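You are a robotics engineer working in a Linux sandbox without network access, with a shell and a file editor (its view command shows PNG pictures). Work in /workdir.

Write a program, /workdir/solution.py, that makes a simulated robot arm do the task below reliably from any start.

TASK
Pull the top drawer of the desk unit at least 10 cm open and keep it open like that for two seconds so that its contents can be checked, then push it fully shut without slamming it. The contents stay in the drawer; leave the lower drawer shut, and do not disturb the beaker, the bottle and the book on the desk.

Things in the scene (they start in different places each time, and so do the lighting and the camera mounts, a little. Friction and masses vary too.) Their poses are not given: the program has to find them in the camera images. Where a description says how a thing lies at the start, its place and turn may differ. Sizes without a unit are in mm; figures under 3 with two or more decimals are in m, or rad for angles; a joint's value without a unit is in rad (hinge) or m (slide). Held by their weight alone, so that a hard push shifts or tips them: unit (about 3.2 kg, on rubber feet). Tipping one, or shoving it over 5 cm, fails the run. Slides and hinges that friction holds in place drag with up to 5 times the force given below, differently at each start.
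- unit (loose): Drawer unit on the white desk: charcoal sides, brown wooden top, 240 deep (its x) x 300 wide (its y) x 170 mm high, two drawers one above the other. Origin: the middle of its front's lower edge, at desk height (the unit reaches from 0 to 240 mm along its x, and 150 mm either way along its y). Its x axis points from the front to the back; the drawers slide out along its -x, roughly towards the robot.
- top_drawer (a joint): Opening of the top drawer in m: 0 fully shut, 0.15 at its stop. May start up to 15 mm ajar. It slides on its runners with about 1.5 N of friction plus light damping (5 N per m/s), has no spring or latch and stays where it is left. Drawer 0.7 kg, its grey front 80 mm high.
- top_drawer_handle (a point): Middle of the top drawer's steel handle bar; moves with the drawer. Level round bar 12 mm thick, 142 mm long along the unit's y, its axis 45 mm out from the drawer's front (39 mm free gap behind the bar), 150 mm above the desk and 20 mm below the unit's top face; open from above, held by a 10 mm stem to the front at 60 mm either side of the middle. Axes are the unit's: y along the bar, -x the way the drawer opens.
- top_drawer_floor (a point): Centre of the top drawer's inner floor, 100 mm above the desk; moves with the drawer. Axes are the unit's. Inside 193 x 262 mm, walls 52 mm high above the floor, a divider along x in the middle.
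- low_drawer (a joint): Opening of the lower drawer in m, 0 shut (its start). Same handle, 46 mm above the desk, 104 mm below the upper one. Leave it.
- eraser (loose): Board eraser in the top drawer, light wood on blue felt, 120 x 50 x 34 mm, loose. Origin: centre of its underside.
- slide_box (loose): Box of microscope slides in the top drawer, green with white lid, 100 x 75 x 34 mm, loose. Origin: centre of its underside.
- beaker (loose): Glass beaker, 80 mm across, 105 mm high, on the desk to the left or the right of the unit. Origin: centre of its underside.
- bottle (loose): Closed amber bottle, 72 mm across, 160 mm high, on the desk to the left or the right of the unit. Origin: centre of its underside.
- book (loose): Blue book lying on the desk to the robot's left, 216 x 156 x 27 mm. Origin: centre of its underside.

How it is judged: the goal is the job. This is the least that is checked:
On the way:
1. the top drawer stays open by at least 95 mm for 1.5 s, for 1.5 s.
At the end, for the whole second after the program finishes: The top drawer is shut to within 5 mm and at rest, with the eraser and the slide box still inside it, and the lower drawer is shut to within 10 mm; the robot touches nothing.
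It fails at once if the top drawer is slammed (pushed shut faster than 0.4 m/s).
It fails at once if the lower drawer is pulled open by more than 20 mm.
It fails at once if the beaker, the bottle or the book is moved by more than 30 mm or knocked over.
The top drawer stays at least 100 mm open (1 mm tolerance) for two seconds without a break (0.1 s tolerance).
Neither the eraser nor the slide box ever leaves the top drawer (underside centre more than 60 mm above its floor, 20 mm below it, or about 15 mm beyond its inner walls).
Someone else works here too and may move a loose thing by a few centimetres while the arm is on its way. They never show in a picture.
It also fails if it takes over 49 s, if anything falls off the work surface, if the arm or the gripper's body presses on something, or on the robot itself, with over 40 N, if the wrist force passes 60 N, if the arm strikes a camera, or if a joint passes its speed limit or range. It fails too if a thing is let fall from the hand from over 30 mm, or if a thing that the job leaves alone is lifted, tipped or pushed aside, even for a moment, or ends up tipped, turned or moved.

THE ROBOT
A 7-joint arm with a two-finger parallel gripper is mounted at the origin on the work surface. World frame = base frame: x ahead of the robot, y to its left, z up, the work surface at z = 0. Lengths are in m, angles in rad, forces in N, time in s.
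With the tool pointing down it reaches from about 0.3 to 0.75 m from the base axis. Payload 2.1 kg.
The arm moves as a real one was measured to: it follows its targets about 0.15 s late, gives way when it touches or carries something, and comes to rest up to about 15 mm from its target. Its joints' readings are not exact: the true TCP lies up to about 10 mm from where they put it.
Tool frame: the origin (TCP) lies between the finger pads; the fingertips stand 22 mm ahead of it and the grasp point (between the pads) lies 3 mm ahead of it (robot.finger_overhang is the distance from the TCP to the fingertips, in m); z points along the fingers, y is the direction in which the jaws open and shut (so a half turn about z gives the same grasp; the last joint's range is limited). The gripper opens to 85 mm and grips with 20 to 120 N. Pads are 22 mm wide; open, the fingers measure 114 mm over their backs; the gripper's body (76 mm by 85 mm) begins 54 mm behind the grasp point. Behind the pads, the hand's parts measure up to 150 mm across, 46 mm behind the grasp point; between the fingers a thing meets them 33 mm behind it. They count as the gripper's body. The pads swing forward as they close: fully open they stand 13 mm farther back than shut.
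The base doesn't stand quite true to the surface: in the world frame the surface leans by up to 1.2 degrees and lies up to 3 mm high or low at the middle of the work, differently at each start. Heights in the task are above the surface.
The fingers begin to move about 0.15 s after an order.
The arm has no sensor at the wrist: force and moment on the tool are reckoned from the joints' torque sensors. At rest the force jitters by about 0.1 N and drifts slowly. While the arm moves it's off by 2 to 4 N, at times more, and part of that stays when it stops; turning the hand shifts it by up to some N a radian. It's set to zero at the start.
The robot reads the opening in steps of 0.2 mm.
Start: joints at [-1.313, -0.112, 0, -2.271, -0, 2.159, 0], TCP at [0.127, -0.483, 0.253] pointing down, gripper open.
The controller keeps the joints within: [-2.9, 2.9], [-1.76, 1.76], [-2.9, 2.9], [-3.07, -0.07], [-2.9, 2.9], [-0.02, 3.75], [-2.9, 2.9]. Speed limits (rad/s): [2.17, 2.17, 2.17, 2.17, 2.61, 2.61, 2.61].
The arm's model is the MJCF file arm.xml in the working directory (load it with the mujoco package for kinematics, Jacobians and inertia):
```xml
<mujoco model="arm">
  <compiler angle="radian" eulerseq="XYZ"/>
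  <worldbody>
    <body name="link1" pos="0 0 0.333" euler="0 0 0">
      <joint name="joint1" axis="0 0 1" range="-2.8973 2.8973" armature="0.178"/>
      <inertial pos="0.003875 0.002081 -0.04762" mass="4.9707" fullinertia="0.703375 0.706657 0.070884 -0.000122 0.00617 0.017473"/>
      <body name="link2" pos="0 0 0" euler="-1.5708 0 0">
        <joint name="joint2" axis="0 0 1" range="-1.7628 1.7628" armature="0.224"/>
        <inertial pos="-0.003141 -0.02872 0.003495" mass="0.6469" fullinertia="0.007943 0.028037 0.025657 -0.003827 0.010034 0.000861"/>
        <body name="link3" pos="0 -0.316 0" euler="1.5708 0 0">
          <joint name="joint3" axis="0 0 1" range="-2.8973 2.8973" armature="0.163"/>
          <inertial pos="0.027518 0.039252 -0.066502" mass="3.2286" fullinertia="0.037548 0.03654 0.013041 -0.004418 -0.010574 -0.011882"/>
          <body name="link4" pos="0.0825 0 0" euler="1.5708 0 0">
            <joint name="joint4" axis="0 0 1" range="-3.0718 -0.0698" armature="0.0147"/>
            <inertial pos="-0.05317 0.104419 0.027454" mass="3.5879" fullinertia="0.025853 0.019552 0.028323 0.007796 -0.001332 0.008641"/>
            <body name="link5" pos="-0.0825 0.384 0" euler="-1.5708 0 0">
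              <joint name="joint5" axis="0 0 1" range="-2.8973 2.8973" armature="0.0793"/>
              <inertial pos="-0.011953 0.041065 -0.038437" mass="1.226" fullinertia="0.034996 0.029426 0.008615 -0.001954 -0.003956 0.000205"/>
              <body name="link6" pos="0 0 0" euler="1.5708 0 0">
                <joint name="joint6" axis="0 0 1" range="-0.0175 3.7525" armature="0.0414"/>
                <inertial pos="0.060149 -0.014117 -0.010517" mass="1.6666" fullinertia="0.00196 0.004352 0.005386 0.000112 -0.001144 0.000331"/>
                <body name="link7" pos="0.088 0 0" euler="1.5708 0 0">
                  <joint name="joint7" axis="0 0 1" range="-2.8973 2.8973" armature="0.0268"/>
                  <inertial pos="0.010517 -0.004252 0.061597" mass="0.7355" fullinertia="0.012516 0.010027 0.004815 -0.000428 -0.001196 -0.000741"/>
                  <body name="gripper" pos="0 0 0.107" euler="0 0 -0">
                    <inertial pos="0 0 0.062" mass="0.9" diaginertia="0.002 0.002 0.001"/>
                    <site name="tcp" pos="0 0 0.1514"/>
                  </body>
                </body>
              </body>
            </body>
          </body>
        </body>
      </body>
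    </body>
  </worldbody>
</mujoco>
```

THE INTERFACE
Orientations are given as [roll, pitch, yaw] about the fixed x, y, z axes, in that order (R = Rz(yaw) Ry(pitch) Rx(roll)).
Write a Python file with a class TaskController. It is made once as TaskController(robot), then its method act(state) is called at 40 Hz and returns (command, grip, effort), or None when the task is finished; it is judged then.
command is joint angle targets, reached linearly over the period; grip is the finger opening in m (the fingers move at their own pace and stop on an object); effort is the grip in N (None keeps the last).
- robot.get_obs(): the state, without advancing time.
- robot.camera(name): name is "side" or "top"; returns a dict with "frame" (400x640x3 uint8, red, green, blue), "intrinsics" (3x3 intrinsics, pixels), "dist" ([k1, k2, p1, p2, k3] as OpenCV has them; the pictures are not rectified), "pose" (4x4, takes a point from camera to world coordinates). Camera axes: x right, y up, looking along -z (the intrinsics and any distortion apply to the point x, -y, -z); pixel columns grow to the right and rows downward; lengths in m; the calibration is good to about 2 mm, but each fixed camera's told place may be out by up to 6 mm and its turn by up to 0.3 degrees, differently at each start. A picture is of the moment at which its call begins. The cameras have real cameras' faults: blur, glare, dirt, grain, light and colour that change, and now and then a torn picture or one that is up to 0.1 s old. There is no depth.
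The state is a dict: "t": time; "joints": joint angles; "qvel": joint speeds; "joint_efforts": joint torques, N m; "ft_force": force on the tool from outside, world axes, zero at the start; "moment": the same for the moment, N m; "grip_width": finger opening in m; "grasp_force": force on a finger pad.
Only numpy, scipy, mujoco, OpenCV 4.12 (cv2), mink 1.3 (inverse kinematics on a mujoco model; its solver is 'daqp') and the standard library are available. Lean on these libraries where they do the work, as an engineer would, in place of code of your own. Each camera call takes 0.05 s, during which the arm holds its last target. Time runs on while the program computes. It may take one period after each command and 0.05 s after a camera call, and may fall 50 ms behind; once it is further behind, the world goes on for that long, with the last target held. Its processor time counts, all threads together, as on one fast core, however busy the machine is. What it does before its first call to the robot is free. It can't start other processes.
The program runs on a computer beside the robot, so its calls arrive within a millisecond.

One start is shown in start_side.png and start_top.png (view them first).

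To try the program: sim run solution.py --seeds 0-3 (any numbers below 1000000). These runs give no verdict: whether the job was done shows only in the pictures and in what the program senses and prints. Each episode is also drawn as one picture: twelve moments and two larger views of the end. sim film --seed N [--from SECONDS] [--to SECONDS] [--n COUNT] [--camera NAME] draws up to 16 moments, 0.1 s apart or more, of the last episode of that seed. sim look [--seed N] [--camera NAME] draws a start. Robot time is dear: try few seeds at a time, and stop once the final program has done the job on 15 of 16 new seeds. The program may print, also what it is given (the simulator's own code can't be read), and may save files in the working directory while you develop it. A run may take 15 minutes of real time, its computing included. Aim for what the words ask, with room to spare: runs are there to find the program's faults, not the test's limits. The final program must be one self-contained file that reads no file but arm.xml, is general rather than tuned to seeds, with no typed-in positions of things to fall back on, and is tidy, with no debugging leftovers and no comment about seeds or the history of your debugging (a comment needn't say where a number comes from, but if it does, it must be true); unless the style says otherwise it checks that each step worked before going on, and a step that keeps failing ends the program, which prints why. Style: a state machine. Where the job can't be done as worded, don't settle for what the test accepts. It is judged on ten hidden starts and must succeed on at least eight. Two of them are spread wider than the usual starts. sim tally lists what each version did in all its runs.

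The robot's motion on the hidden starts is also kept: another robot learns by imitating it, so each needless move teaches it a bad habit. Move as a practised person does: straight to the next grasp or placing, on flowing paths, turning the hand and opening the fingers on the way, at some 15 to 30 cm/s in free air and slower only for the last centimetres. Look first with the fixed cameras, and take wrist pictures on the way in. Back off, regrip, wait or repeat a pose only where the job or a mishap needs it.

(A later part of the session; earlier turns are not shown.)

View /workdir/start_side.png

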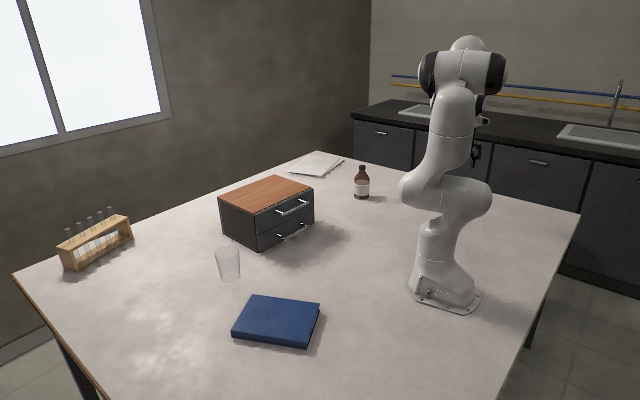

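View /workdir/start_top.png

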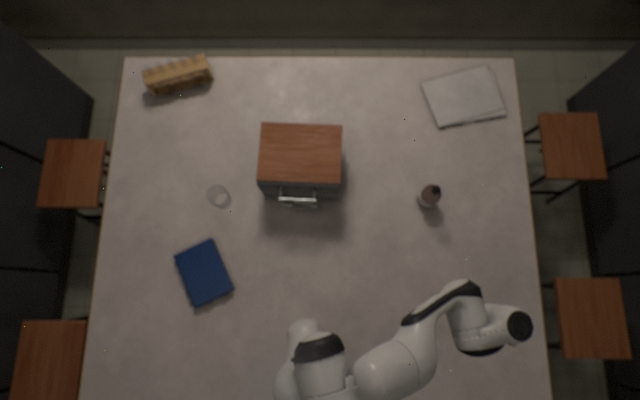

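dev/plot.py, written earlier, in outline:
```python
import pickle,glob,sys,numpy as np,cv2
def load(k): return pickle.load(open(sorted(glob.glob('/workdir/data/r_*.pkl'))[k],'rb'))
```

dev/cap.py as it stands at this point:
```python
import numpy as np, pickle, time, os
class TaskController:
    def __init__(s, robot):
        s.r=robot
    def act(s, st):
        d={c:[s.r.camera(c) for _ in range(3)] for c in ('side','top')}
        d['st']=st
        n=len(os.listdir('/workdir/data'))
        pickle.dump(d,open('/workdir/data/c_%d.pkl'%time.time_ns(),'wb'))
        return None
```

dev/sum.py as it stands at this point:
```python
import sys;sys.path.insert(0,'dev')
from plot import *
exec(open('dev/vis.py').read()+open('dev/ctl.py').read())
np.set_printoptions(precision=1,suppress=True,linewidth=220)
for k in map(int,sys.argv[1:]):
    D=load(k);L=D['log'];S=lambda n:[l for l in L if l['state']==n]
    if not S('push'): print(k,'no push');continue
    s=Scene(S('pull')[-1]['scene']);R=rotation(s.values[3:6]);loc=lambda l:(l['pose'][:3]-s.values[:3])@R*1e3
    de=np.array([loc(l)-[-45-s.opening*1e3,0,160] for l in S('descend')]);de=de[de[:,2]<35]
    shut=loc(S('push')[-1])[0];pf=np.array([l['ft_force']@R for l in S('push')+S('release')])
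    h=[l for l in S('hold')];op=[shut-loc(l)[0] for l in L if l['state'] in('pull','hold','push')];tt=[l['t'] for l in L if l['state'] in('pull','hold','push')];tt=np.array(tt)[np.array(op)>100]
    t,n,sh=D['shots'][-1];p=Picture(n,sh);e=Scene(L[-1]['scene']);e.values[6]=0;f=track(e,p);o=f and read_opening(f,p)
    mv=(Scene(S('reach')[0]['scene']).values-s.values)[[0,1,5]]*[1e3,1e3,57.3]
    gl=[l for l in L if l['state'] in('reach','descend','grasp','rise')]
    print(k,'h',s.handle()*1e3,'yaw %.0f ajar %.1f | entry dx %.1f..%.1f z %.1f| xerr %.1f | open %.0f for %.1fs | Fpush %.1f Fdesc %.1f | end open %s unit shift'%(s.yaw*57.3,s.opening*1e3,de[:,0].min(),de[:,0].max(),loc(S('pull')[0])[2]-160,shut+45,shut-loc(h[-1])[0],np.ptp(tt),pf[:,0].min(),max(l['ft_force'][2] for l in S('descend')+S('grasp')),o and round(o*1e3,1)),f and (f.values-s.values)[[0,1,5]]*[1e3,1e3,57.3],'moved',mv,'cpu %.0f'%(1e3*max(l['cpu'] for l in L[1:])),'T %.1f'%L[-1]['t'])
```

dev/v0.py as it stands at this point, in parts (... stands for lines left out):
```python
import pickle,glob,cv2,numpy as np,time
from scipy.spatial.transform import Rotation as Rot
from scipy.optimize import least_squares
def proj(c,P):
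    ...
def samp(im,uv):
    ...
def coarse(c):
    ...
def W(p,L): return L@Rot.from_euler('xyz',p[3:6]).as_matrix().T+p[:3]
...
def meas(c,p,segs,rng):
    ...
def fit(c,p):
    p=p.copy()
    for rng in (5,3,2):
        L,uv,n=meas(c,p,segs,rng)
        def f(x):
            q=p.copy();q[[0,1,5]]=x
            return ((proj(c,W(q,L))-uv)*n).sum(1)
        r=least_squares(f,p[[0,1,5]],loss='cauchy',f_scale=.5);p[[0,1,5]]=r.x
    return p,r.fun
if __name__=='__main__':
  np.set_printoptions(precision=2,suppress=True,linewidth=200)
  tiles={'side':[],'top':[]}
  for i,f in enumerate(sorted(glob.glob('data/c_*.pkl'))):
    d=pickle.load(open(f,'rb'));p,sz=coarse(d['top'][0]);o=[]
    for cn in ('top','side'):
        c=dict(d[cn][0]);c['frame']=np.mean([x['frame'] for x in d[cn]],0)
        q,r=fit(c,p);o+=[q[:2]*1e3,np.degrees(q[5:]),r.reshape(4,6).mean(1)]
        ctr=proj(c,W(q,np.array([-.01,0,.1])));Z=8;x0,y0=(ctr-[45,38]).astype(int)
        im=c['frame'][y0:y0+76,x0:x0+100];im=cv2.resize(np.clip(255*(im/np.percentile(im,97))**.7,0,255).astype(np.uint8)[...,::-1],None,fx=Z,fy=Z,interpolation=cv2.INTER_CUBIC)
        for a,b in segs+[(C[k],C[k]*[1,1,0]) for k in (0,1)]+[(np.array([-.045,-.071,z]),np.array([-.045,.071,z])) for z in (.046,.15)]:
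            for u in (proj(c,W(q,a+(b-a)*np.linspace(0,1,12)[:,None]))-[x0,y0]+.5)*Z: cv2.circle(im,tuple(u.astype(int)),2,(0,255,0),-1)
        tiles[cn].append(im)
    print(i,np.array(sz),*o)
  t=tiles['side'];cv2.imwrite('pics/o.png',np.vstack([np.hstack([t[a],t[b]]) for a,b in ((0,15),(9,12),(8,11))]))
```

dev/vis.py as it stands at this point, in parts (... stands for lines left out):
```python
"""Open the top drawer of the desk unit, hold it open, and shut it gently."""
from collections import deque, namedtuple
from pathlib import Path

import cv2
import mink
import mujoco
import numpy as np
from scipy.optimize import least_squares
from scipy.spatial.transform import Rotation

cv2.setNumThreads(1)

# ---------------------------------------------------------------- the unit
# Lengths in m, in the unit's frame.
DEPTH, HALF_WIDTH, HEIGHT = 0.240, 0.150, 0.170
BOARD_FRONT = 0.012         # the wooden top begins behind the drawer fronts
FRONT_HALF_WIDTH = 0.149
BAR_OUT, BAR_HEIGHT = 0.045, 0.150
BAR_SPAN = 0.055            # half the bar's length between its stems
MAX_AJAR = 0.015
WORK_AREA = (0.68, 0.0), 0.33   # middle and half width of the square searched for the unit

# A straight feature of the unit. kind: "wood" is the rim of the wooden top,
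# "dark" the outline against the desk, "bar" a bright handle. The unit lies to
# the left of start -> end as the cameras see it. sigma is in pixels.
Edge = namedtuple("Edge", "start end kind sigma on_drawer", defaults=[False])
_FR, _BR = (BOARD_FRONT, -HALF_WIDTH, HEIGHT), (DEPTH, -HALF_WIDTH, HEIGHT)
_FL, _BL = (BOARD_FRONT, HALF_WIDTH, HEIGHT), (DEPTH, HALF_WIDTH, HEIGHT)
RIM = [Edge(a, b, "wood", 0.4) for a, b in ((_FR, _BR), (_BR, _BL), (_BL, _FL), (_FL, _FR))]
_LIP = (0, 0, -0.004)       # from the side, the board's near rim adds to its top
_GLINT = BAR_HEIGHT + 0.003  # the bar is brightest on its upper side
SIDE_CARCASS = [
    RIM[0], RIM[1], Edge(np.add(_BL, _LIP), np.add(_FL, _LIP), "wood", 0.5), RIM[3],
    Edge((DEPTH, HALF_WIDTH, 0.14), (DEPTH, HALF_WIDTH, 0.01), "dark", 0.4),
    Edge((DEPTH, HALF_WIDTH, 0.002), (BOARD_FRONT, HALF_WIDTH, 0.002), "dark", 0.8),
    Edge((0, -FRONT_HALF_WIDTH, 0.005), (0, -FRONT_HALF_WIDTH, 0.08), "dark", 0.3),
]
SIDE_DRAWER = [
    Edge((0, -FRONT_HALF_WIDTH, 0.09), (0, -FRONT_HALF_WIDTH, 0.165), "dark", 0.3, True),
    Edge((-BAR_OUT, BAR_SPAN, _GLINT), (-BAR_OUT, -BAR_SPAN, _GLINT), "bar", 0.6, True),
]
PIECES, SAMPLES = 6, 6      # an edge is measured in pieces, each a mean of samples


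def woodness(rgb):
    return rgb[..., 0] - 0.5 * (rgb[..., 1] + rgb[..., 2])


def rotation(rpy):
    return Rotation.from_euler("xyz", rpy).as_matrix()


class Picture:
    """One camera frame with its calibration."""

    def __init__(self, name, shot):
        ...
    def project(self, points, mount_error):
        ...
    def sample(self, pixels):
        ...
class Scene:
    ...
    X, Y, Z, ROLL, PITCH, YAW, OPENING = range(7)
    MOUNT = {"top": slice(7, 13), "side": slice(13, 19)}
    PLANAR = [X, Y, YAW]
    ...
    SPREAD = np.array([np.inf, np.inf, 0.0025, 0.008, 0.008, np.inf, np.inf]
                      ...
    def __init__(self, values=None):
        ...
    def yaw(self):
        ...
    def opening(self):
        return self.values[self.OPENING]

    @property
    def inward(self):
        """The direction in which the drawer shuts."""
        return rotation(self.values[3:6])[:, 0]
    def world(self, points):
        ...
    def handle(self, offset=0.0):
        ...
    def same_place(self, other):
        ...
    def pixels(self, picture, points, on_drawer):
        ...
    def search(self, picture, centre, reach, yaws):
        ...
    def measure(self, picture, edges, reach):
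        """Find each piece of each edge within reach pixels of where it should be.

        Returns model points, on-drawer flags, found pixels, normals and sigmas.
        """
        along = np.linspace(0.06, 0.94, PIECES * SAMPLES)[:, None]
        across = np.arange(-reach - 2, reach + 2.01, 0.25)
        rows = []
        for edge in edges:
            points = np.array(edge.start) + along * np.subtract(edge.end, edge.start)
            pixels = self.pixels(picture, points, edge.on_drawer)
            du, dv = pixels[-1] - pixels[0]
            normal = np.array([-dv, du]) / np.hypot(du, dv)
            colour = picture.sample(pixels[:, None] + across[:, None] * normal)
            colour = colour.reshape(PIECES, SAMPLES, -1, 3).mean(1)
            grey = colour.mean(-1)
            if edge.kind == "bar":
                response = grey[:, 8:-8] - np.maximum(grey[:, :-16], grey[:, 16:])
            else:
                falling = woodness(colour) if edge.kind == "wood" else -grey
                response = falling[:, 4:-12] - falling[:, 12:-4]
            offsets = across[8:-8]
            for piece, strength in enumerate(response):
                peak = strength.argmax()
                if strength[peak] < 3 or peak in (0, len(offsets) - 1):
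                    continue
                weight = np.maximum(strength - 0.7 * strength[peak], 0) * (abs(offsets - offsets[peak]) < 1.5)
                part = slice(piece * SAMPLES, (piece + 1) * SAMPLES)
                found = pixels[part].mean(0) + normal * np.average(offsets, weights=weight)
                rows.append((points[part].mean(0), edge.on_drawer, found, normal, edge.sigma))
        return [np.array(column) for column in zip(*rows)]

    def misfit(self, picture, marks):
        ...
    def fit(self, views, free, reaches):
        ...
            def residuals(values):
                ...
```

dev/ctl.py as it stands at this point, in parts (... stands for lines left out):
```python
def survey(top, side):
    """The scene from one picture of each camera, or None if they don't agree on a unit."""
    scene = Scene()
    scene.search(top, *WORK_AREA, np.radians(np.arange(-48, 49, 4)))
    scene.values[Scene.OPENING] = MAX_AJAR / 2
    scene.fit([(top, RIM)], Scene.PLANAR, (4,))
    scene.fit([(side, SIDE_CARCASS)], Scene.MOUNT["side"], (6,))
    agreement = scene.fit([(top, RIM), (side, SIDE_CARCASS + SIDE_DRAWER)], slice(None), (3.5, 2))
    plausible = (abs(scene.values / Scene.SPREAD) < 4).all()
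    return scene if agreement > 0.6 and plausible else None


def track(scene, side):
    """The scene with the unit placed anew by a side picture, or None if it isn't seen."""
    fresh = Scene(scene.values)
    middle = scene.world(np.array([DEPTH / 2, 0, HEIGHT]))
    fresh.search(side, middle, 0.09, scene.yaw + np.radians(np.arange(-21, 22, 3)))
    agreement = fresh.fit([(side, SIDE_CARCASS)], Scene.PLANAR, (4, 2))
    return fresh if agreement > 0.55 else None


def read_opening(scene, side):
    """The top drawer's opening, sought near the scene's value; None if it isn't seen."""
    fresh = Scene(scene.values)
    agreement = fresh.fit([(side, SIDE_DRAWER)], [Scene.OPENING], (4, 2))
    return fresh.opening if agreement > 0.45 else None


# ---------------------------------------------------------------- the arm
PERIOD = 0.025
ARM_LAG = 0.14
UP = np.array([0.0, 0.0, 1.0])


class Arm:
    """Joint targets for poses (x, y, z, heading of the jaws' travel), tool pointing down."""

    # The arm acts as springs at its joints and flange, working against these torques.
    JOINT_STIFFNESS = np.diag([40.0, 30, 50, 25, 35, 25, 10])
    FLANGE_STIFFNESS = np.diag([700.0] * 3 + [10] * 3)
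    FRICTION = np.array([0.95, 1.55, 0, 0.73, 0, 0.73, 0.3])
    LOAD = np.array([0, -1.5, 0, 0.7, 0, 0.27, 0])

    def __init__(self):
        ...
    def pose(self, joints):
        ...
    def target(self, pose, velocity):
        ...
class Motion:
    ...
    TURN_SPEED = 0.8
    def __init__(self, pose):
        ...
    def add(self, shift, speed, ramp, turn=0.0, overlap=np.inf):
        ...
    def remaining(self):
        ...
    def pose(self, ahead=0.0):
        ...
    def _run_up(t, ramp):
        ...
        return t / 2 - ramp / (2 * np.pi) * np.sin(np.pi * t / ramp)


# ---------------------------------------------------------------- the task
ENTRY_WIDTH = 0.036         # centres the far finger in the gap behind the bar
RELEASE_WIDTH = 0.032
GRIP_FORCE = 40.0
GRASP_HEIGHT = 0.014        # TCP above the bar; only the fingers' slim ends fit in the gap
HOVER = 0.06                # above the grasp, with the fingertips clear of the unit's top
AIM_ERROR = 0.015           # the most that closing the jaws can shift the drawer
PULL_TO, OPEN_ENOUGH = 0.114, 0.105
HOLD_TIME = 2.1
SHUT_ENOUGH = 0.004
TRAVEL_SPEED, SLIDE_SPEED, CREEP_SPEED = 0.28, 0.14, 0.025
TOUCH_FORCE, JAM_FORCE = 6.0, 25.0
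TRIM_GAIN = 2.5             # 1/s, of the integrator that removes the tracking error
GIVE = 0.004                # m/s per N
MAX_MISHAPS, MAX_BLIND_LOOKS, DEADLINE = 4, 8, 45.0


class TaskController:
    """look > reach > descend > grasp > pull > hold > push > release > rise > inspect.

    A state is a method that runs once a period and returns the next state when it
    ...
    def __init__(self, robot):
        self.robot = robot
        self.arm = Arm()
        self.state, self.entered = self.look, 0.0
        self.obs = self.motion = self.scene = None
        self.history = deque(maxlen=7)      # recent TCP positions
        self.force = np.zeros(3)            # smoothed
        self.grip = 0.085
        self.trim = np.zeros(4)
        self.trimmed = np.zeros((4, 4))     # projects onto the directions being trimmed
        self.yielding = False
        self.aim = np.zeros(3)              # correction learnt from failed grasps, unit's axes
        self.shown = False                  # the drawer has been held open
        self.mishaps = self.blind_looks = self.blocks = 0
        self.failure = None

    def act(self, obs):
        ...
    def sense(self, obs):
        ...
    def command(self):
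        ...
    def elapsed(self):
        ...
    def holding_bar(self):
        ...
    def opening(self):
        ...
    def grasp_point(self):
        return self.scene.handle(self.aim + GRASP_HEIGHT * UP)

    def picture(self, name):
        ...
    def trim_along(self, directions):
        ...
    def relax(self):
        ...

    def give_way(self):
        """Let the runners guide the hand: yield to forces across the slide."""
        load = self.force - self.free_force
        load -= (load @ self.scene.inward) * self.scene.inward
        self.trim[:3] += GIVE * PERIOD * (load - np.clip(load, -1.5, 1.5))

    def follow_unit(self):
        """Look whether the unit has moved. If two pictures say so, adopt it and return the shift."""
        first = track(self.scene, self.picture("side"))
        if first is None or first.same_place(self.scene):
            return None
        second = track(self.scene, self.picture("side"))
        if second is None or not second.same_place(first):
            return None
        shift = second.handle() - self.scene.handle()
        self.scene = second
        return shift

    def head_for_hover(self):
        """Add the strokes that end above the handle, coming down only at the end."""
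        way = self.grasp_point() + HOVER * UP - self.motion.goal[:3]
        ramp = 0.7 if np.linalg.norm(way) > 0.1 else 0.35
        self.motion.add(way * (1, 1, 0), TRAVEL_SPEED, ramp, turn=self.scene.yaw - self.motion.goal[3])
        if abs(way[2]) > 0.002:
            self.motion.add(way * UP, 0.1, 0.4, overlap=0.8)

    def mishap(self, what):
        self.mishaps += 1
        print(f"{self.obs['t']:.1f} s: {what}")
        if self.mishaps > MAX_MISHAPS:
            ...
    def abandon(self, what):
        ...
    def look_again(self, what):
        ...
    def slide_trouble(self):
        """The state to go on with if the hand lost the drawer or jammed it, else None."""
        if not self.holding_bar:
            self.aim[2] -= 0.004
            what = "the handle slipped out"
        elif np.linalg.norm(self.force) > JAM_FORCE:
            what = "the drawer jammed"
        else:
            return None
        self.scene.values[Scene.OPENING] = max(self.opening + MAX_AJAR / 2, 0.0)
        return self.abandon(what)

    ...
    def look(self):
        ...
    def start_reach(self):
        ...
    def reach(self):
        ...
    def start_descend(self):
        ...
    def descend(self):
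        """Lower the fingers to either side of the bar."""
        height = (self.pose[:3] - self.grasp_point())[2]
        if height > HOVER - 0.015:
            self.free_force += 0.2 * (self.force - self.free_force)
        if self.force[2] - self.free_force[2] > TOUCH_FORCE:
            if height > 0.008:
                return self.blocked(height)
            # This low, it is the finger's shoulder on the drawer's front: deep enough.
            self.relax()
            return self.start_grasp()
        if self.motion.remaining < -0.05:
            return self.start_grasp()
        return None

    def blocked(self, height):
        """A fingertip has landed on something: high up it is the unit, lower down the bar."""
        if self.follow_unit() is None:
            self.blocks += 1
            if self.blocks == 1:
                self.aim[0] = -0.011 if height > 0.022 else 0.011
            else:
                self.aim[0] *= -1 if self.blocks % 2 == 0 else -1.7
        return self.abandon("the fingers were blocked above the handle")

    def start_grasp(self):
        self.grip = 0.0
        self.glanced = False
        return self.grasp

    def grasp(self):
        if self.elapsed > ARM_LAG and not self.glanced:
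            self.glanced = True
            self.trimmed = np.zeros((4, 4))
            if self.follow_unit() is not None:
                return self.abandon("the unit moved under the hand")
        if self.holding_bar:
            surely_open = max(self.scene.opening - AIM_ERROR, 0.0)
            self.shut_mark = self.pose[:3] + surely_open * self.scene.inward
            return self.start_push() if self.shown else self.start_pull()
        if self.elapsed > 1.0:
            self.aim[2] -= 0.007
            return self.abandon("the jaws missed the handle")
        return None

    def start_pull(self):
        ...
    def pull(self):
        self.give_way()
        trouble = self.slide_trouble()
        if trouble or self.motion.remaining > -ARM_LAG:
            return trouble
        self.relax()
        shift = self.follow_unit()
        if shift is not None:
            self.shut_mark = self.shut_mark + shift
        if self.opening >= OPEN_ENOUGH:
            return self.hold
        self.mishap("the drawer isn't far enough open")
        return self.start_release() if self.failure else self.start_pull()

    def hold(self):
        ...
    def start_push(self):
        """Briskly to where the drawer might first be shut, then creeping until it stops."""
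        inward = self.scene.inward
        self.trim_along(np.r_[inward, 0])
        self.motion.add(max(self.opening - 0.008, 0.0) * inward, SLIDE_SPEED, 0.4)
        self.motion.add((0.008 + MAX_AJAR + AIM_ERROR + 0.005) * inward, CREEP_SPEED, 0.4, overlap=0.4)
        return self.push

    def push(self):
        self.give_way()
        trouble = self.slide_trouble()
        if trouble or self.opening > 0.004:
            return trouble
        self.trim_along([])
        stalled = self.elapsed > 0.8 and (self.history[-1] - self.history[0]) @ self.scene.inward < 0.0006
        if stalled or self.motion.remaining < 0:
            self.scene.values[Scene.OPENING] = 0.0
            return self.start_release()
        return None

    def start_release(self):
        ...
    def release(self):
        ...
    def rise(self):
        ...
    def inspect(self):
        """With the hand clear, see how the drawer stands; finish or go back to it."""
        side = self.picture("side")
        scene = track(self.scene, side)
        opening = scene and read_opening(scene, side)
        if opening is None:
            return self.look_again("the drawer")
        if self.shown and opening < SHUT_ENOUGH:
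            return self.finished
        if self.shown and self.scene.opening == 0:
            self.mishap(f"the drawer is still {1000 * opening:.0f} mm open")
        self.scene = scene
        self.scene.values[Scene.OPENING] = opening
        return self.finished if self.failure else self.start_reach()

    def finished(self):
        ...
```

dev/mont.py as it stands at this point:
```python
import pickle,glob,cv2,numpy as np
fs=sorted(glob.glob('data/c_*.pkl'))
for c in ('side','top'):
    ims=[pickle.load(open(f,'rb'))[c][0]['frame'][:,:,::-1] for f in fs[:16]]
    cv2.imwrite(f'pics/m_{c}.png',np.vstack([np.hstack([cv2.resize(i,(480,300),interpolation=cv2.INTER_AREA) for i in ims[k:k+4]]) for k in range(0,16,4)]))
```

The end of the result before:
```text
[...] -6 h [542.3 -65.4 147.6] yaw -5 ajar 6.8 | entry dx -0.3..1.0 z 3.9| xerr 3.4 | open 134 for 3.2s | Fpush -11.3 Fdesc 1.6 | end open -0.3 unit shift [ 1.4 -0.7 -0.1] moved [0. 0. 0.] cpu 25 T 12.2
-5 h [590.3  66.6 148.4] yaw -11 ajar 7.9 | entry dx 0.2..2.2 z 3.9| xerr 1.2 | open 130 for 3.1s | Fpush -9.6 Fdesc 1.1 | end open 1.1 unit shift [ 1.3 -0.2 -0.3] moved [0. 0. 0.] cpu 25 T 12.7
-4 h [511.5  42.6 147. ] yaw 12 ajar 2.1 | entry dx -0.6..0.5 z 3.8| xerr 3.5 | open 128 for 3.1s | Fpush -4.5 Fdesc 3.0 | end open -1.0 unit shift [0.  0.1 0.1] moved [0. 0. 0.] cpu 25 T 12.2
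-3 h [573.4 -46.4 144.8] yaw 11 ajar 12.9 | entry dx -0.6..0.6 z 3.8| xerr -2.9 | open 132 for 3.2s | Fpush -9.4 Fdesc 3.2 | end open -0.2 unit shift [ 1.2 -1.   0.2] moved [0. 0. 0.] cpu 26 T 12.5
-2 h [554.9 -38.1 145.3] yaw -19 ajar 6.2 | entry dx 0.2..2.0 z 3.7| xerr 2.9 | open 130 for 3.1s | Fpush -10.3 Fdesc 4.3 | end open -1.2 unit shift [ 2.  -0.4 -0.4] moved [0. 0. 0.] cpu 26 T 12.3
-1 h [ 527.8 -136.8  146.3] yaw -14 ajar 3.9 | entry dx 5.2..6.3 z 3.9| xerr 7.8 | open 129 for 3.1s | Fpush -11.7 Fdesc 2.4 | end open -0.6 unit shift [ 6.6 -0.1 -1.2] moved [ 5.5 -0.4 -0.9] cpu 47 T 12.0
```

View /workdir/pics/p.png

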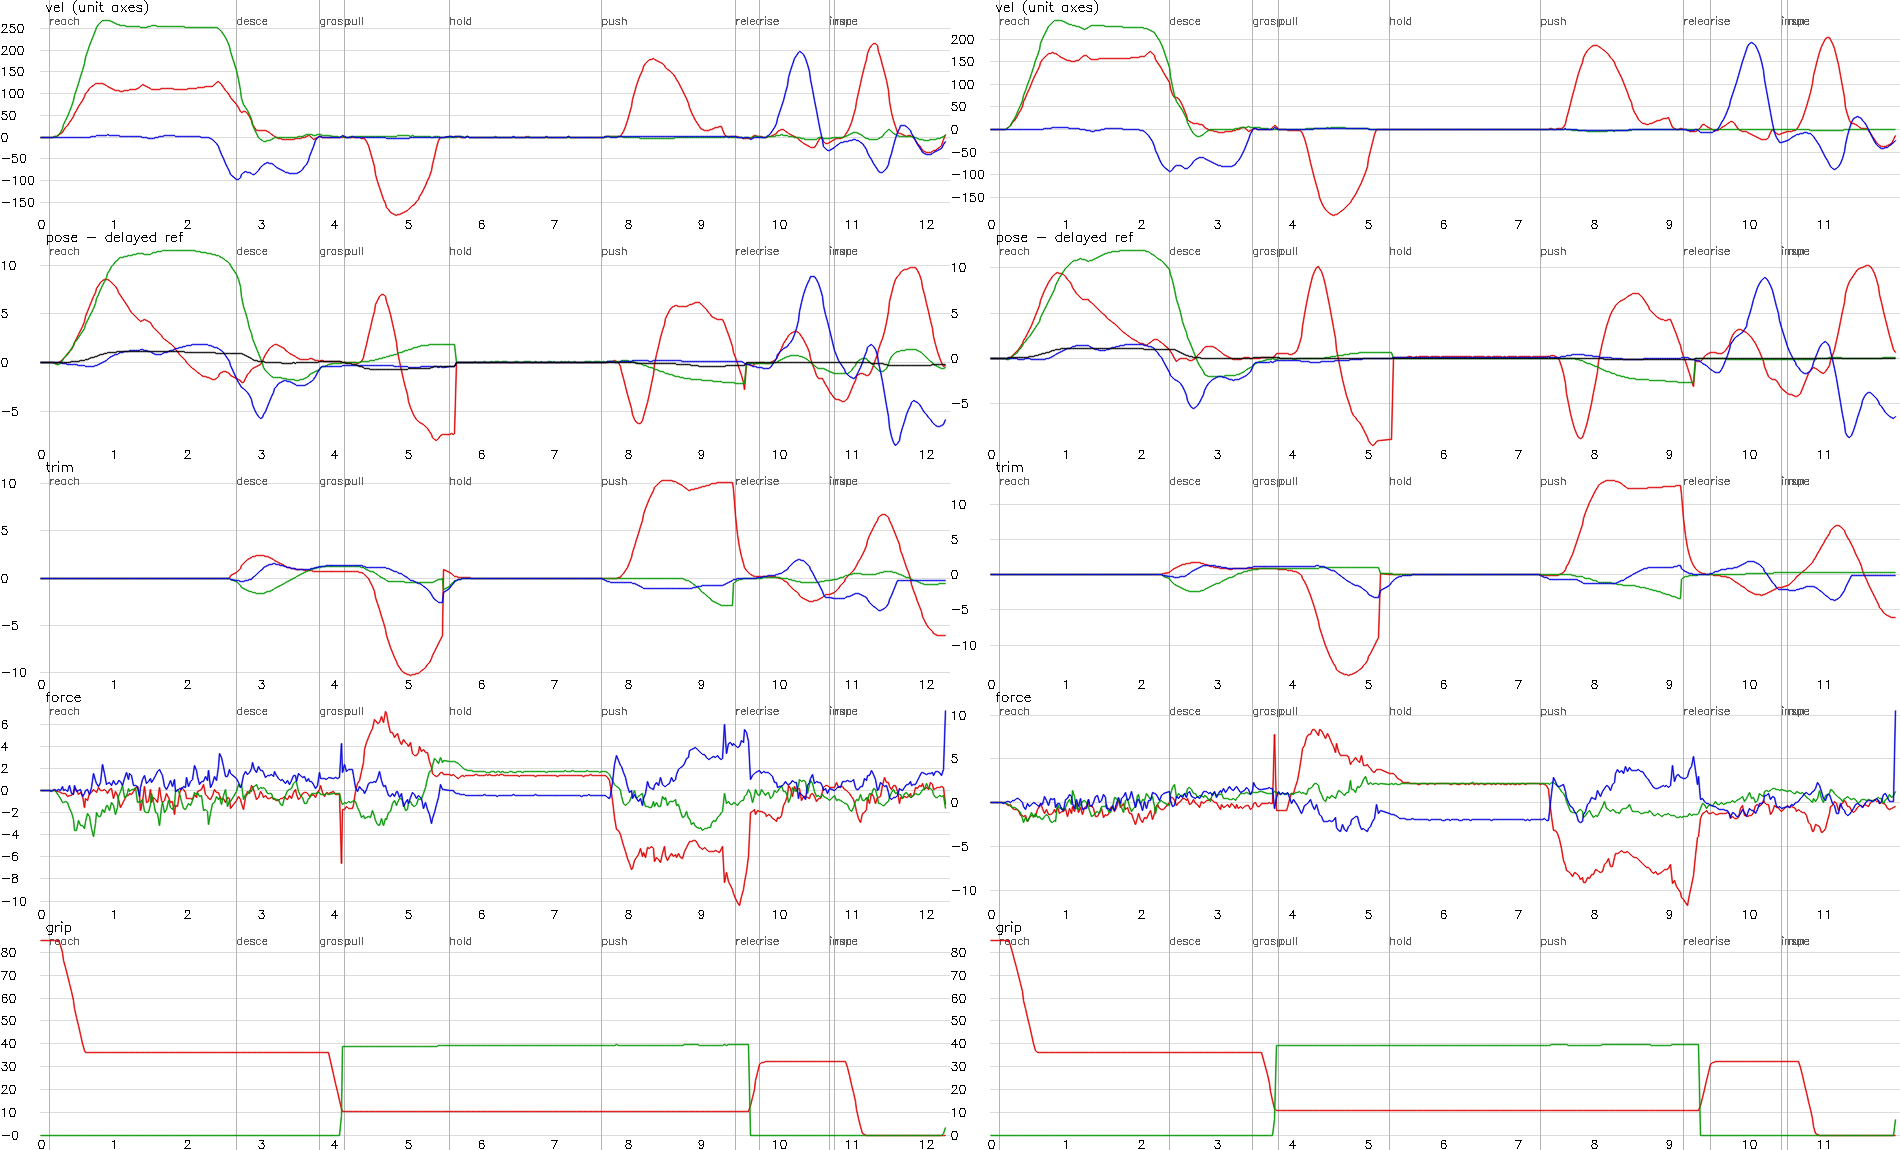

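```bash
cd /workdir; cat > dev/trk.py <<'E'
import sys;sys.path.insert(0,'dev')
from plot import *
exec(open('dev/vis.py').read()+open('dev/ctl.py').read())
np.set_printoptions(precision=1,suppress=True,linewidth=220)
rng=np.random.default_rng(0);tiles=[]
for k in map(int,sys.argv[1:]):
    D=load(k);L=D['log'];s=Scene([l for l in L if l['state']=='reach'][0]['scene']);st={l['t']:l['state'] for l in L};o=[];seen=set();row=[]
    for t,n,sh in D['shots'][2:]:
        if st[t] in seen: continue
        seen.add(st[t]);p=Picture(n,sh);E=[]
        for j in range(8):
            g=Scene(s.values)
            if j: g.values[g.PLANAR]+=rng.uniform(-1,1,3)*[.05,.05,.2]
            f=track(g,p);E.append((f.values-s.values)[f.PLANAR]*[1e3,1e3,57.3] if f else [np.nan]*3)
        f=Scene(s.values);a=f.fit([(p,SIDE_CARCASS)],f.PLANAR,(2,))
        o+=[st[t][:4],np.array(E[0]),np.abs(E).max(0),'%.2f'%a]
        c=s.pixels(p,np.array([.03,0,.13]),False).astype(int);im=p.frame[c[1]-55:c[1]+50,c[0]-65:c[0]+65,::-1];row.append(cv2.resize(np.clip(im*220/np.percentile(im,95),0,255).astype(np.uint8),None,fx=3,fy=3,interpolation=cv2.INTER_CUBIC))
    print(k,*o);tiles.append(np.hstack(row[:4])) if len(row)>=4 else 0
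cv2.imwrite('pics/o.png',np.vstack(tiles[-4:]))
E
python dev/trk.py $(seq -12 -1)
```

View /workdir/pics/o.png

```text
-12 reac [-0.2  0.7 -0.2] [0.3 0.7 0.2] 1.00 gras [ 0.9 -0.6  0.1] [0.9 0.6 0.1] 0.93 pull [-3.6  1.   0.3] [4.6 1.1 0.5] 0.69 insp [ 1.8 -1.1 -0. ] [1.8 1.1 0. ] 0.95
-11 reac [ 0.2  0.9 -0.4] [0.2 0.9 0.4] 1.00 gras [ 0.5  0.8 -0.4] [0.5 0.8 0.4] 0.88 pull [-0.5  1.8 -0.9] [0.6 1.9 1. ] 0.88 insp [ 0.2  1.2 -0.5] [0.2 1.2 0.5] 1.00
-10 reac [-0.   1.2 -0.4] [0.  1.2 0.4] 1.00 gras [ 0.7  0.6 -0.4] [0.7 0.6 0.4] 0.90 pull [-1.1 -0.4  0.3] [1.8 0.9 0.4] 0.76 insp [ 1.2 -0.4 -0.2] [1.2 0.4 0.2] 0.93
-9 reac [-0.  -0.7  0.4] [0.  0.7 0.4] 1.00 gras [ 0.4 -0.8  0.4] [0.6 1.  0.4] 0.83 pull [-0.3  0.2 -0.6] [0.3 0.3 0.6] 0.88 insp [ 1.8 -1.2  0.2] [1.8 1.2 0.2] 0.98
-8 reac [ 0.7  0.3 -0.2] [0.7 0.3 0.2] 0.93 gras [ 1.1 -0.6 -0.2] [1.2 0.7 0.2] 0.90 pull [ 0.2  3.9 -1.1] [0.7 3.9 1.1] 0.76 insp [ 2.1 -2.1  0.2] [2.1 2.2 0.2] 0.90
-7 reac [-0.2  1.3 -0.3] [0.2 1.4 0.3] 0.95 gras [ 0.6 -0.6  0.3] [0.6 0.8 0.4] 0.86 pull [-2.8 -0.8  0.6] [3.1 1.  0.7] 0.81 insp [ 3.3 -1.3 -0.3] [3.3 1.3 0.3] 0.93
-6 reac [ 0.1  1.1 -0.3] [0.1 1.1 0.3] 1.00 gras [-0.2  0.9 -0.1] [0.2 0.9 0.2] 0.88 pull [-0.8 -0.5  0.3] [0.9 0.5 0.3] 0.86 insp [ 1.4 -0.7 -0.1] [1.4 0.8 0.1] 0.98
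-5 reac [ 0.4  0.5 -0.2] [0.4 0.5 0.2] 0.95 gras [ 0.9  0.2 -0.3] [0.9 0.2 0.3] 0.90 pull [ 1.9  1.7 -0.7] [1.9 1.7 0.7] 0.79 insp [ 1.3 -0.2 -0.3] [1.3 0.2 0.3] 0.95
-4 reac [-0.7  0.6  0.2] [0.7 0.6 0.2] 1.00 gras [-1.  1.  0.] [1. 1. 0.] 0.90 pull [-2.   1.6 -0.7] [2.2 1.8 0.7] 0.90 insp [0.  0.1 0.1] [0.1 0.1 0.1] 1.00
-3 reac [-0.  -0.3  0.3] [0.  0.3 0.3] 1.00 gras [ 0.6 -0.8  0.2] [0.6 0.8 0.2] 0.90 pull [ 0.4 -0.7  0.3] [0.5 0.7 0.3] 0.86 insp [ 1.2 -1.   0.2] [1.2 1.  0.2] 1.00
-2 reac [ 0.   1.5 -0.5] [0.1 1.5 0.5] 0.98 gras [ 0.6  1.4 -0.7] [0.6 1.5 0.7] 0.90 pull [-3.9  0.6  0.3] [4.4 0.7 0.5] 0.79 insp [ 2.  -0.4 -0.4] [2.  0.4 0.4] 0.98
-1 reac [-0.1  0.1  0.1] [0.1 0.1 0.1] 0.95 gras [-0.2 -0.3  0.3] [0.2 0.3 0.3] 0.86 pull [-6.   1.   0.7] [6.1 1.1 0.8] 0.86 insp [ 1.1  0.3 -0.4] [1.1 0.3 0.4] 0.95
```

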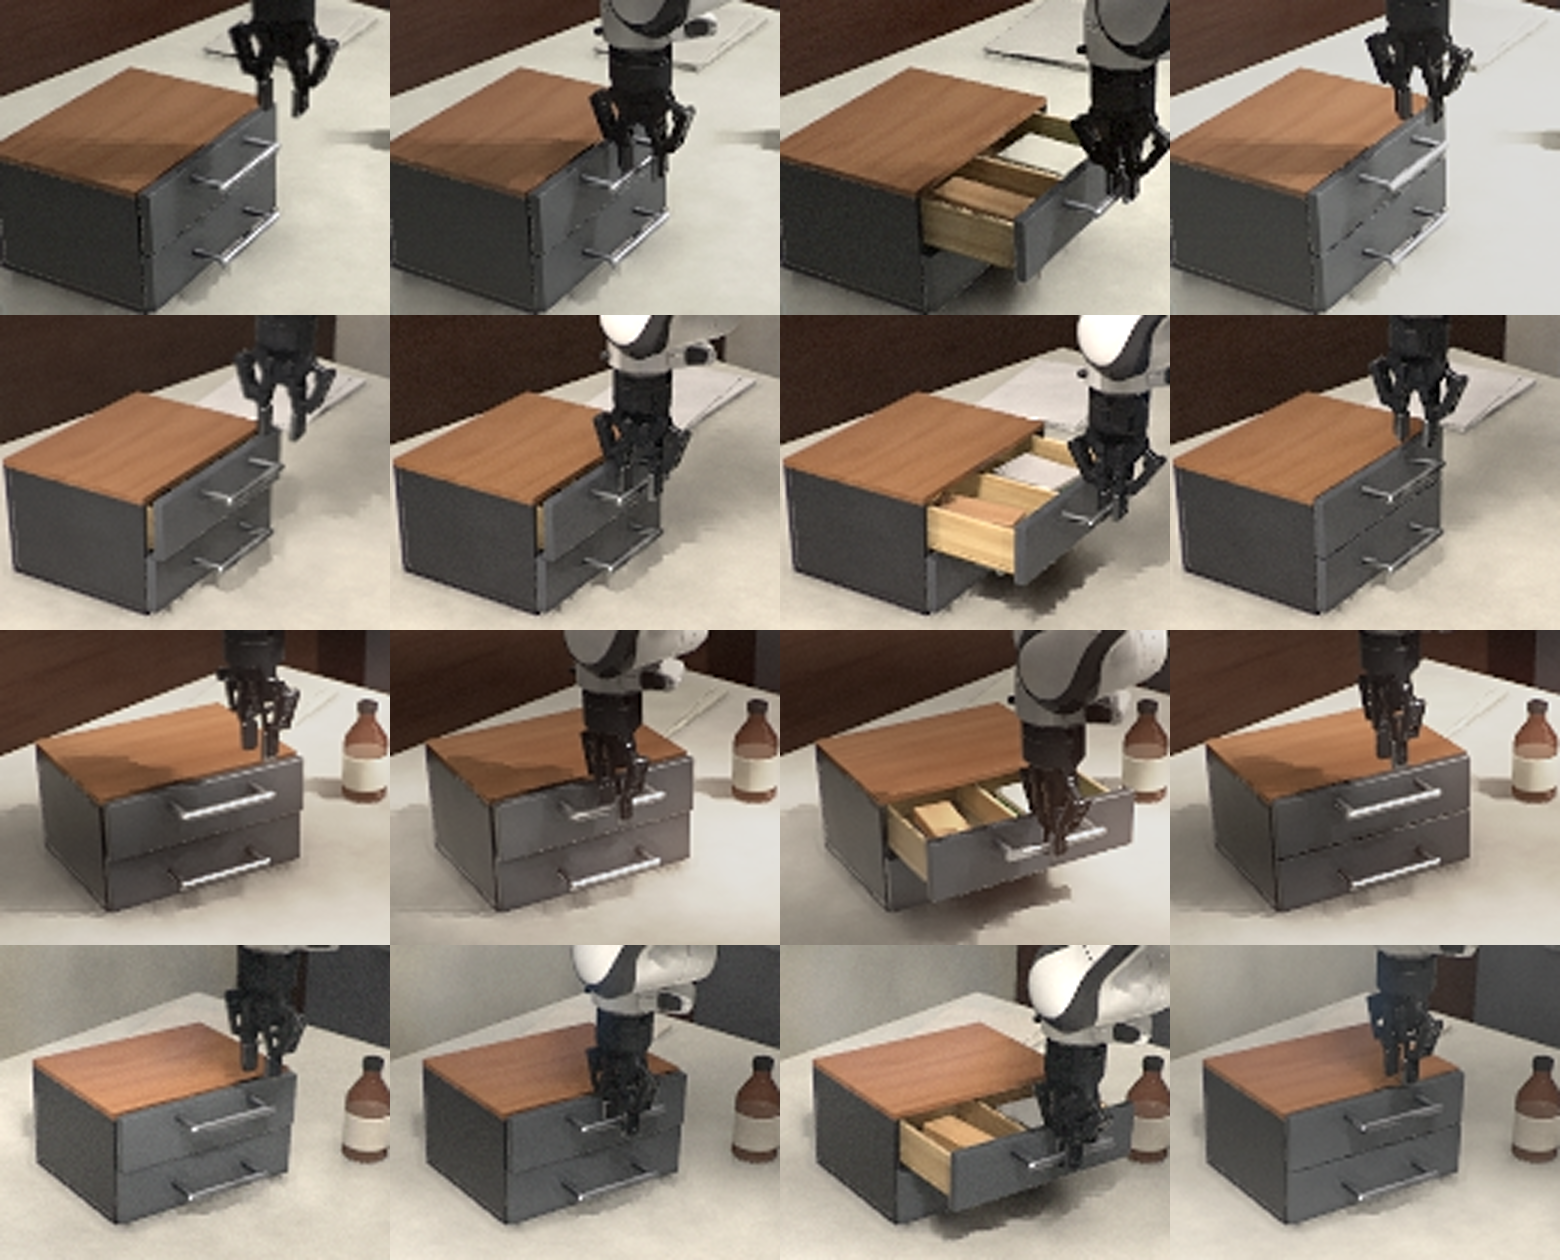

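```bash
cd /workdir; cat dev/vis.py dev/ctl.py > solution.py; python - <<'E'
s=open('solution.py').read()
def rep(a,b):
    global s
    assert s.count(a)==1,a
    s=s.replace(a,b)
def between(a,b,new):
    global s
    i=s.index(a);j=s.index(b,i);s=s[:i]+new+s[j:]
rep('''"""Open the top drawer of the desk unit, hold it open, and shut it gently."""
''','''"""Open the top drawer of the desk unit, hold it open, and shut it gently.

The unit is found by fitting its edges to both cameras. The hand grips the handle
from above, with one finger in the gap behind the bar, and keeps that grip until
the drawer is shut again. Units are m, rad, N and s.
"""
''')
rep('from pathlib import Path\n','')
rep('# Lengths in m, in the unit\'s frame.','# Points are in the unit\'s frame.')
rep('WORK_AREA = (0.68, 0.0), 0.33 ','WORK_AREA = (0.68, 0.0), 0.38 ')
between('# A straight feature','PIECES, SAMPLES','''# A straight feature of the unit. kind: "wood" is the rim of the wooden top,
# "dark" the outline against the desk, "bar" the bright handle. In the picture the
# unit lies to the left of start -> end. sigma is in pixels.
Edge = namedtuple("Edge", "start end kind sigma on_drawer", defaults=[False])
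RIGHT_RIM = Edge((BOARD_FRONT, -HALF_WIDTH, HEIGHT), (DEPTH, -HALF_WIDTH, HEIGHT), "wood", 0.4)
BACK_RIM = Edge((DEPTH, -HALF_WIDTH, HEIGHT), (DEPTH, HALF_WIDTH, HEIGHT), "wood", 0.4)
LEFT_RIM = Edge((DEPTH, HALF_WIDTH, HEIGHT), (BOARD_FRONT, HALF_WIDTH, HEIGHT), "wood", 0.4)
FRONT_RIM = Edge((BOARD_FRONT, HALF_WIDTH, HEIGHT), (BOARD_FRONT, -HALF_WIDTH, HEIGHT), "wood", 0.4)
RIM = [RIGHT_RIM, BACK_RIM, LEFT_RIM, FRONT_RIM]

# What the side camera sees: edges that an open drawer leaves alone, ...
SIDE_REAR = [
    RIGHT_RIM, BACK_RIM,
    Edge((DEPTH, HALF_WIDTH, 0.166), (BOARD_FRONT, HALF_WIDTH, 0.166), "wood", 0.5),
    Edge((DEPTH, HALF_WIDTH, 0.14), (DEPTH, HALF_WIDTH, 0.01), "dark", 0.4),
    Edge((DEPTH, HALF_WIDTH, 0.002), (BOARD_FRONT, HALF_WIDTH, 0.002), "dark", 0.8),
]
# ... those and the ones that it hides or confuses, ...
SIDE_CARCASS = SIDE_REAR + [
    FRONT_RIM,
    Edge((0, -FRONT_HALF_WIDTH, 0.005), (0, -FRONT_HALF_WIDTH, 0.08), "dark", 0.3),
]
# ... and the top drawer's own. The bar is brightest a little above its axis.
SIDE_DRAWER = [
    Edge((0, -FRONT_HALF_WIDTH, 0.09), (0, -FRONT_HALF_WIDTH, 0.165), "dark", 0.3, True),
    Edge((-BAR_OUT, BAR_SPAN, 0.153), (-BAR_OUT, -BAR_SPAN, 0.153), "bar", 0.6, True),
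]
''')
rep('''    plausible = (''','''    scene.opening = np.clip(scene.opening, 0, MAX_AJAR)
    plausible = (''')
rep('scene.values[Scene.OPENING] = MAX_AJAR / 2','scene.opening = MAX_AJAR / 2')
rep('''        return self.values[self.OPENING]
''','''        return self.values[self.OPENING]

    @opening.setter
    def opening(self, value):
        self.values[self.OPENING] = value
''')
rep('''    agreement = fresh.fit([(side, SIDE_CARCASS)], Scene.PLANAR, (4, 2))
''','''    edges = SIDE_CARCASS if scene.opening < 0.03 else SIDE_REAR
    agreement = fresh.fit([(side, edges)], Scene.PLANAR, (4, 2))
''')
rep('''    # The arm acts as springs at its joints and flange, working against these torques.
''','''    # The arm acts as springs at its joints and flange that work against joint friction
    # and a steady load (N m; estimated from its recorded motion).
''')
between('GRASP_HEIGHT =','HOVER =','''GRASP_HEIGHT = 0.009        # TCP above the bar; only the fingers' slim ends fit in the gap
SIGHT_OFFSET = np.array([0.002, 0.0, 0.008])    # mean of where the unit is felt less where it is seen
''')
rep('self.aim + GRASP_HEIGHT * UP','self.aim + SIGHT_OFFSET + GRASP_HEIGHT * UP')
rep('PULL_TO, OPEN_ENOUGH = 0.114, 0.105','PULL_TO, OPEN_ENOUGH = 0.112, 0.106')
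rep('GIVE = 0.004                # m/s per N','GIVE = 0.004                # m/s per N of force across the slide')
rep('= 4, 8, 45.0','= 5, 8, 45.0')
rep('''        self.obs = self.motion = self.scene = None
''','''        self.obs = self.pose = self.motion = self.scene = None
        self.shut_mark = None               # the nearest place at which the held drawer may be shut
''')
rep('''        self.grip = 0.085
''','''        self.free_force = np.zeros(3)       # its reading with the hand in free air
        self.grip = 0.085
''')
rep('''        self.shown = False ''','''        self.glanced = False
        self.shown = False ''')
between('    def follow_unit','    def head_for_hover','''    def follow_unit(self):
        """Look whether the unit has moved; if two pictures agree that it has, return the shift."""
        previous = None
        for _ in range(4):
            fresh = track(self.scene, self.picture("side"))
            if fresh and fresh.same_place(self.scene):
                break
            if fresh and previous and fresh.same_place(previous):
                shift = fresh.handle() - self.scene.handle()
                self.scene = fresh
                return shift
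            previous = fresh
        return None

    def at_handle(self):
        along, across, _ = (self.pose[:3] - self.grasp_point()) @ rotation((0, 0, self.scene.yaw))
        return abs(along) < 0.012 and abs(across) < 0.035 and abs(self.pose[3] - self.scene.yaw) < 0.07

''')
rep('''            if self.follow_unit() is not None:
                return self.abandon("the unit moved''','''            if self.follow_unit() is not None and not self.at_handle():
                return self.abandon("the unit moved''')
rep('if height > 0.008:','if height > 0.006:')
rep('height > 0.022','height > 0.023')
rep('self.scene.values[Scene.OPENING] = max(self.opening + MAX_AJAR / 2, 0.0)','self.scene.opening = max(self.opening + MAX_AJAR / 2, 0.0)')
rep('''        self.relax()
        shift = self.follow_unit()''','''        self.relax()
        self.scene.opening = self.opening
        shift = self.follow_unit()''')
rep('self.scene.values[Scene.OPENING] = 0.0','self.scene.opening = 0.0')
rep('self.scene.values[Scene.OPENING] = opening','self.scene.opening = opening')
rep('if self.shown and self.scene.opening == 0:','if self.shown:')
between('        inward = self.scene.inward\n        self.trim_along','        if stalled','''        inward, margin = self.scene.inward, 0.01
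        self.trim_along(np.r_[inward, 0])
        self.motion.add(max(self.opening - margin, 0.0) * inward, SLIDE_SPEED, 0.4)
        self.motion.add((margin + MAX_AJAR + AIM_ERROR + 0.005) * inward, CREEP_SPEED, 0.4, overlap=0.4)
        return self.push

    def push(self):
        self.give_way()
        if self.opening < 0.04:
            self.trim_along([])
        trouble = self.slide_trouble()
        if trouble:
            return trouble
        advance = (self.history[-1] - self.history[0]) @ self.scene.inward
        stalled = self.elapsed > 0.8 and self.opening < 0.004 and advance < 0.0006
''')
open('solution.py','w').write(s)
E
sed -i "s#exec(open('dev/vis.py').read()+open('dev/ctl.py').read())#exec(open('solution.py').read())#" dev/trk.py dev/sum.py
sed -i "s#g=Scene(s.values)#g=Scene(s.values);g.opening=.12 if st[t]=='pull' else g.opening#" dev/trk.py
python dev/trk.py $(seq -12 -1) | sed 's/.*pull/pull/'
sim run dev/cap.py --seeds 100-123 | grep -c ran
cat > dev/t2.py <<'E'
exec(open('solution.py').read())
import pickle,glob
np.set_printoptions(precision=1,suppress=True,linewidth=220)
for i,f in enumerate(sorted(glob.glob('data/c_*.pkl'))):
  d=pickle.load(open(f,'rb'));S=[survey(Picture('top',d['top'][k]),Picture('side',d['side'][k])) for k in range(3)]
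  ok=[k for k in range(3) if S[k]]
  if not ok: print(i,'FAIL');continue
  H=np.array([S[k].handle() for k in ok])*1e3;s=S[ok[0]];p=Picture('side',d['side'][ok[0]])
  print(i,len(ok),H.mean(0),np.ptp(H,axis=0),'yaw %.1f ajar %.1f sig %.1f'%(s.yaw*57.3,s.opening*1e3,abs(s.values/s.SPREAD).max()),'agree %.2f %.2f %.2f'%(Scene(s.values).fit([(Picture('top',d['top'][ok[0]]),RIM)],[0],(2,)),Scene(s.values).fit([(p,SIDE_CARCASS)],[0],(2,)),Scene(s.values).fit([(p,SIDE_DRAWER)],[6],(2,))))
E
python dev/t2.py
```

```text
pull [ 0.2  0.3 -0.1] [0.2 0.3 0.1] 0.69 insp [ 1.8 -1.1 -0. ] [1.8 1.1 0. ] 0.95
pull [-0.5  1.4 -0.6] [0.5 1.4 0.6] 0.88 insp [ 0.2  1.2 -0.5] [0.2 1.2 0.5] 1.00
pull [-0.2  0.4 -0.1] [0.2 0.4 0.1] 0.76 insp [ 1.2 -0.4 -0.2] [1.2 0.4 0.2] 0.93
pull [-0.2 -0.5  0.1] [0.2 0.5 0.1] 0.88 insp [ 1.8 -1.2  0.2] [1.8 1.2 0.2] 0.98
pull [-0.6  1.5 -0.4] [0.6 1.5 0.4] 0.76 insp [ 2.1 -2.1  0.2] [2.1 2.2 0.2] 0.90
pull [-0.5 -0.3  0.1] [0.5 0.3 0.1] 0.81 insp [ 3.3 -1.3 -0.3] [3.3 1.3 0.3] 0.93
pull [-0.1 -0.4  0. ] [0.1 0.4 0. ] 0.86 insp [ 1.4 -0.7 -0.1] [1.4 0.8 0.1] 0.98
pull [-0.1  1.  -0.3] [0.1 1.  0.3] 0.79 insp [ 1.3 -0.2 -0.3] [1.3 0.2 0.3] 0.95
pull [-0.5  0.2 -0.1] [0.5 0.3 0.2] 0.90 insp [0.  0.1 0.1] [0.1 0.1 0.1] 1.00
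pull [-0.3 -0.9  0.5] [0.3 0.9 0.5] 0.86 insp [ 1.2 -1.   0.2] [1.2 1.  0.2] 1.00
pull [-0.9 -0.7  0.1] [0.9 0.7 0.1] 0.79 insp [ 2.  -0.4 -0.4] [2.  0.4 0.4] 0.98
pull [-1.   1.2 -0.2] [1.  1.2 0.2] 0.86 insp [ 1.1  0.3 -0.4] [1.1 0.3 0.4] 0.95
24
0 3 [594.5  39.3 147.2] [0.2 0.1 0.2] yaw -19.8 ajar 4.0 sig 1.1 agree 1.00 1.00 1.00
1 3 [584.8  28.3 144.9] [0.2 0.  0.1] yaw 18.2 ajar 8.7 sig 2.1 agree 1.00 1.00 0.83
2 3 [453.  -47.7 147.5] [0.5 0.2 0.4] yaw 3.1 ajar 9.8 sig 1.4 agree 1.00 1.00 0.92
3 3 [557.6 119.8 145.8] [0.6 1.3 0.3] yaw -17.0 ajar 5.3 sig 1.8 agree 1.00 0.93 1.00
4 3 [579.2  25.5 146.3] [0.5 0.4 0.1] yaw -8.8 ajar 10.0 sig 1.7 agree 1.00 1.00 1.00
5 3 [500.8  49.9 147.1] [0.2 0.3 0.2] yaw -16.8 ajar 15.0 sig 1.1 agree 1.00 1.00 1.00
6 3 [542.5 -65.2 147.4] [0.2 0.2 0.4] yaw -4.8 ajar 7.0 sig 1.4 agree 1.00 1.00 1.00
7 3 [590.2  66.4 148.6] [0.1 0.2 0.2] yaw -11.0 ajar 7.8 sig 1.3 agree 1.00 1.00 1.00
8 3 [511.8  42.5 147. ] [2.  0.4 0.8] yaw 11.6 ajar 1.1 sig 1.5 agree 1.00 1.00 0.92
9 3 [574.2 -46.6 144.2] [2.9 1.1 0.6] yaw 11.1 ajar 13.1 sig 2.5 agree 0.83 1.00 0.92
10 3 [555.4 -38.2 145.3] [0.8 0.8 0.3] yaw -18.8 ajar 6.1 sig 1.8 agree 1.00 1.00 1.00
11 3 [ 533.3 -136.6  146.5] [0.1 0.2 0.3] yaw -14.4 ajar 3.8 sig 1.6 agree 1.00 1.00 1.00
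12 3 [491.7  66.6 146.9] [0.2 0.3 0.3] yaw -13.2 ajar 13.8 sig 1.2 agree 1.00 1.00 1.00
13 3 [559.2  13.6 146.3] [1.4 1.  0.5] yaw -9.8 ajar 12.9 sig 1.6 agree 0.79 1.00 1.00
14 3 [531.9 153.  147.8] [0.6 0.3 0.4] yaw -18.4 ajar 11.8 sig 1.6 agree 1.00 1.00 1.00
15 3 [532.   27.8 146.2] [0.2 0.1 0.1] yaw 14.5 ajar 1.1 sig 2.0 agree 1.00 1.00 0.83
16 3 [560.  -56.4 144.8] [0.2 0.3 0.2] yaw 14.6 ajar 6.0 sig 1.9 agree 1.00 1.00 0.67
17 3 [518.4 -74.5 147.5] [0.2 0.3 0.2] yaw -8.0 ajar 8.8 sig 1.6 agree 1.00 1.00 1.00
18 3 [538.2 -29.7 146.5] [0.1 0.1 0.3] yaw 3.7 ajar 10.3 sig 3.5 agree 1.00 1.00 1.00
19 3 [501.5  45.7 145. ] [2.  1.1 0.6] yaw -18.1 ajar 6.6 sig 1.9 agree 1.00 1.00 1.00
20 3 [593.7 -25.5 146.8] [0.1 0.5 0. ] yaw -1.9 ajar 1.9 sig 1.5 agree 1.00 1.00 1.00
21 3 [518.4  93.2 148. ] [0.9 0.3 0.3] yaw -0.1 ajar 4.1 sig 1.8 agree 1.00 1.00 1.00
22 3 [555.8 117.  146.9] [0.2 0.1 0.2] yaw -15.1 ajar 3.5 sig 1.4 agree 1.00 1.00 1.00
23 3 [496.5 -29.3 144.9] [0.2 0.1 0.5] yaw 9.5 ajar 12.8 sig 1.8 agree 1.00 1.00 1.00
24 3 [515.3 -25.7 146.7] [0.6 0.  0.4] yaw -5.9 ajar 11.4 sig 1.9 agree 1.00 1.00 1.00
25 3 [513.8 106.5 145. ] [0.2 0.3 0. ] yaw -6.7 ajar 1.1 sig 1.9 agree 1.00 1.00 1.00
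26 3 [ 533.  -109.1  148.4] [0.3 0.1 0.2] yaw 0.0 ajar 9.2 sig 2.8 agree 1.00 1.00 1.00
27 3 [ 485.3 -211.1  147.7] [0.3 0.3 0.2] yaw 6.4 ajar 11.3 sig 1.7 agree 1.00 1.00 0.92
28 3 [ 530.4 -196.3  147.1] [0.2 0.1 0.1] yaw 4.3 ajar 2.0 sig 1.2 agree 1.00 1.00 1.00
29 3 [451.9 172.8 146.4] [0.1 0.6 0.1] yaw -19.7 ajar 1.8 sig 1.4 agree 1.00 1.00 1.00
30 3 [ 577.8 -145.8  146.2] [0.4 0.1 0.3] yaw 8.1 ajar 6.1 sig 2.3 agree 1.00 1.00 0.92
31 3 [547.2  23.2 146.3] [0.4 0.3 0.3] yaw 12.9 ajar 1.4 sig 1.7 agree 1.00 1.00 1.00
32 3 [ 493.6 -176.   144.7] [0.2 0.6 0.2] yaw -6.0 ajar 6.4 sig 2.3 agree 1.00 1.00 1.00
33 3 [545.4 200.1 148.5] [0.1 0.1 0.2] yaw -11.7 ajar 3.5 sig 0.9 agree 1.00 1.00 1.00
34 3 [509.7 137.  148.1] [0.1 0.1 0.1] yaw 17.8 ajar 1.1 sig 1.5 agree 1.00 1.00 0.92
35 3 [520.4  21.7 144.9] [0.2 0.3 0.2] yaw -14.5 ajar 8.0 sig 1.8 agree 1.00 1.00 1.00
36 3 [477.5   3.7 146. ] [0.3 0.8 0.1] yaw 3.1 ajar 10.4 sig 2.1 agree 1.00 1.00 1.00
37 3 [512.3 -41.  144.6] [0.7 0.4 0.5] yaw 6.5 ajar 7.2 sig 2.0 agree 1.00 1.00 1.00
38 3 [ 563.  -119.7  146.6] [0.6 0.8 0.1] yaw -12.1 ajar 12.7 sig 1.8 agree 1.00 1.00 1.00
39 3 [544.5 -63.9 148.5] [0.2 1.2 0.7] yaw -12.8 ajar 0.8 sig 2.0 agree 1.00 1.00 1.00
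```

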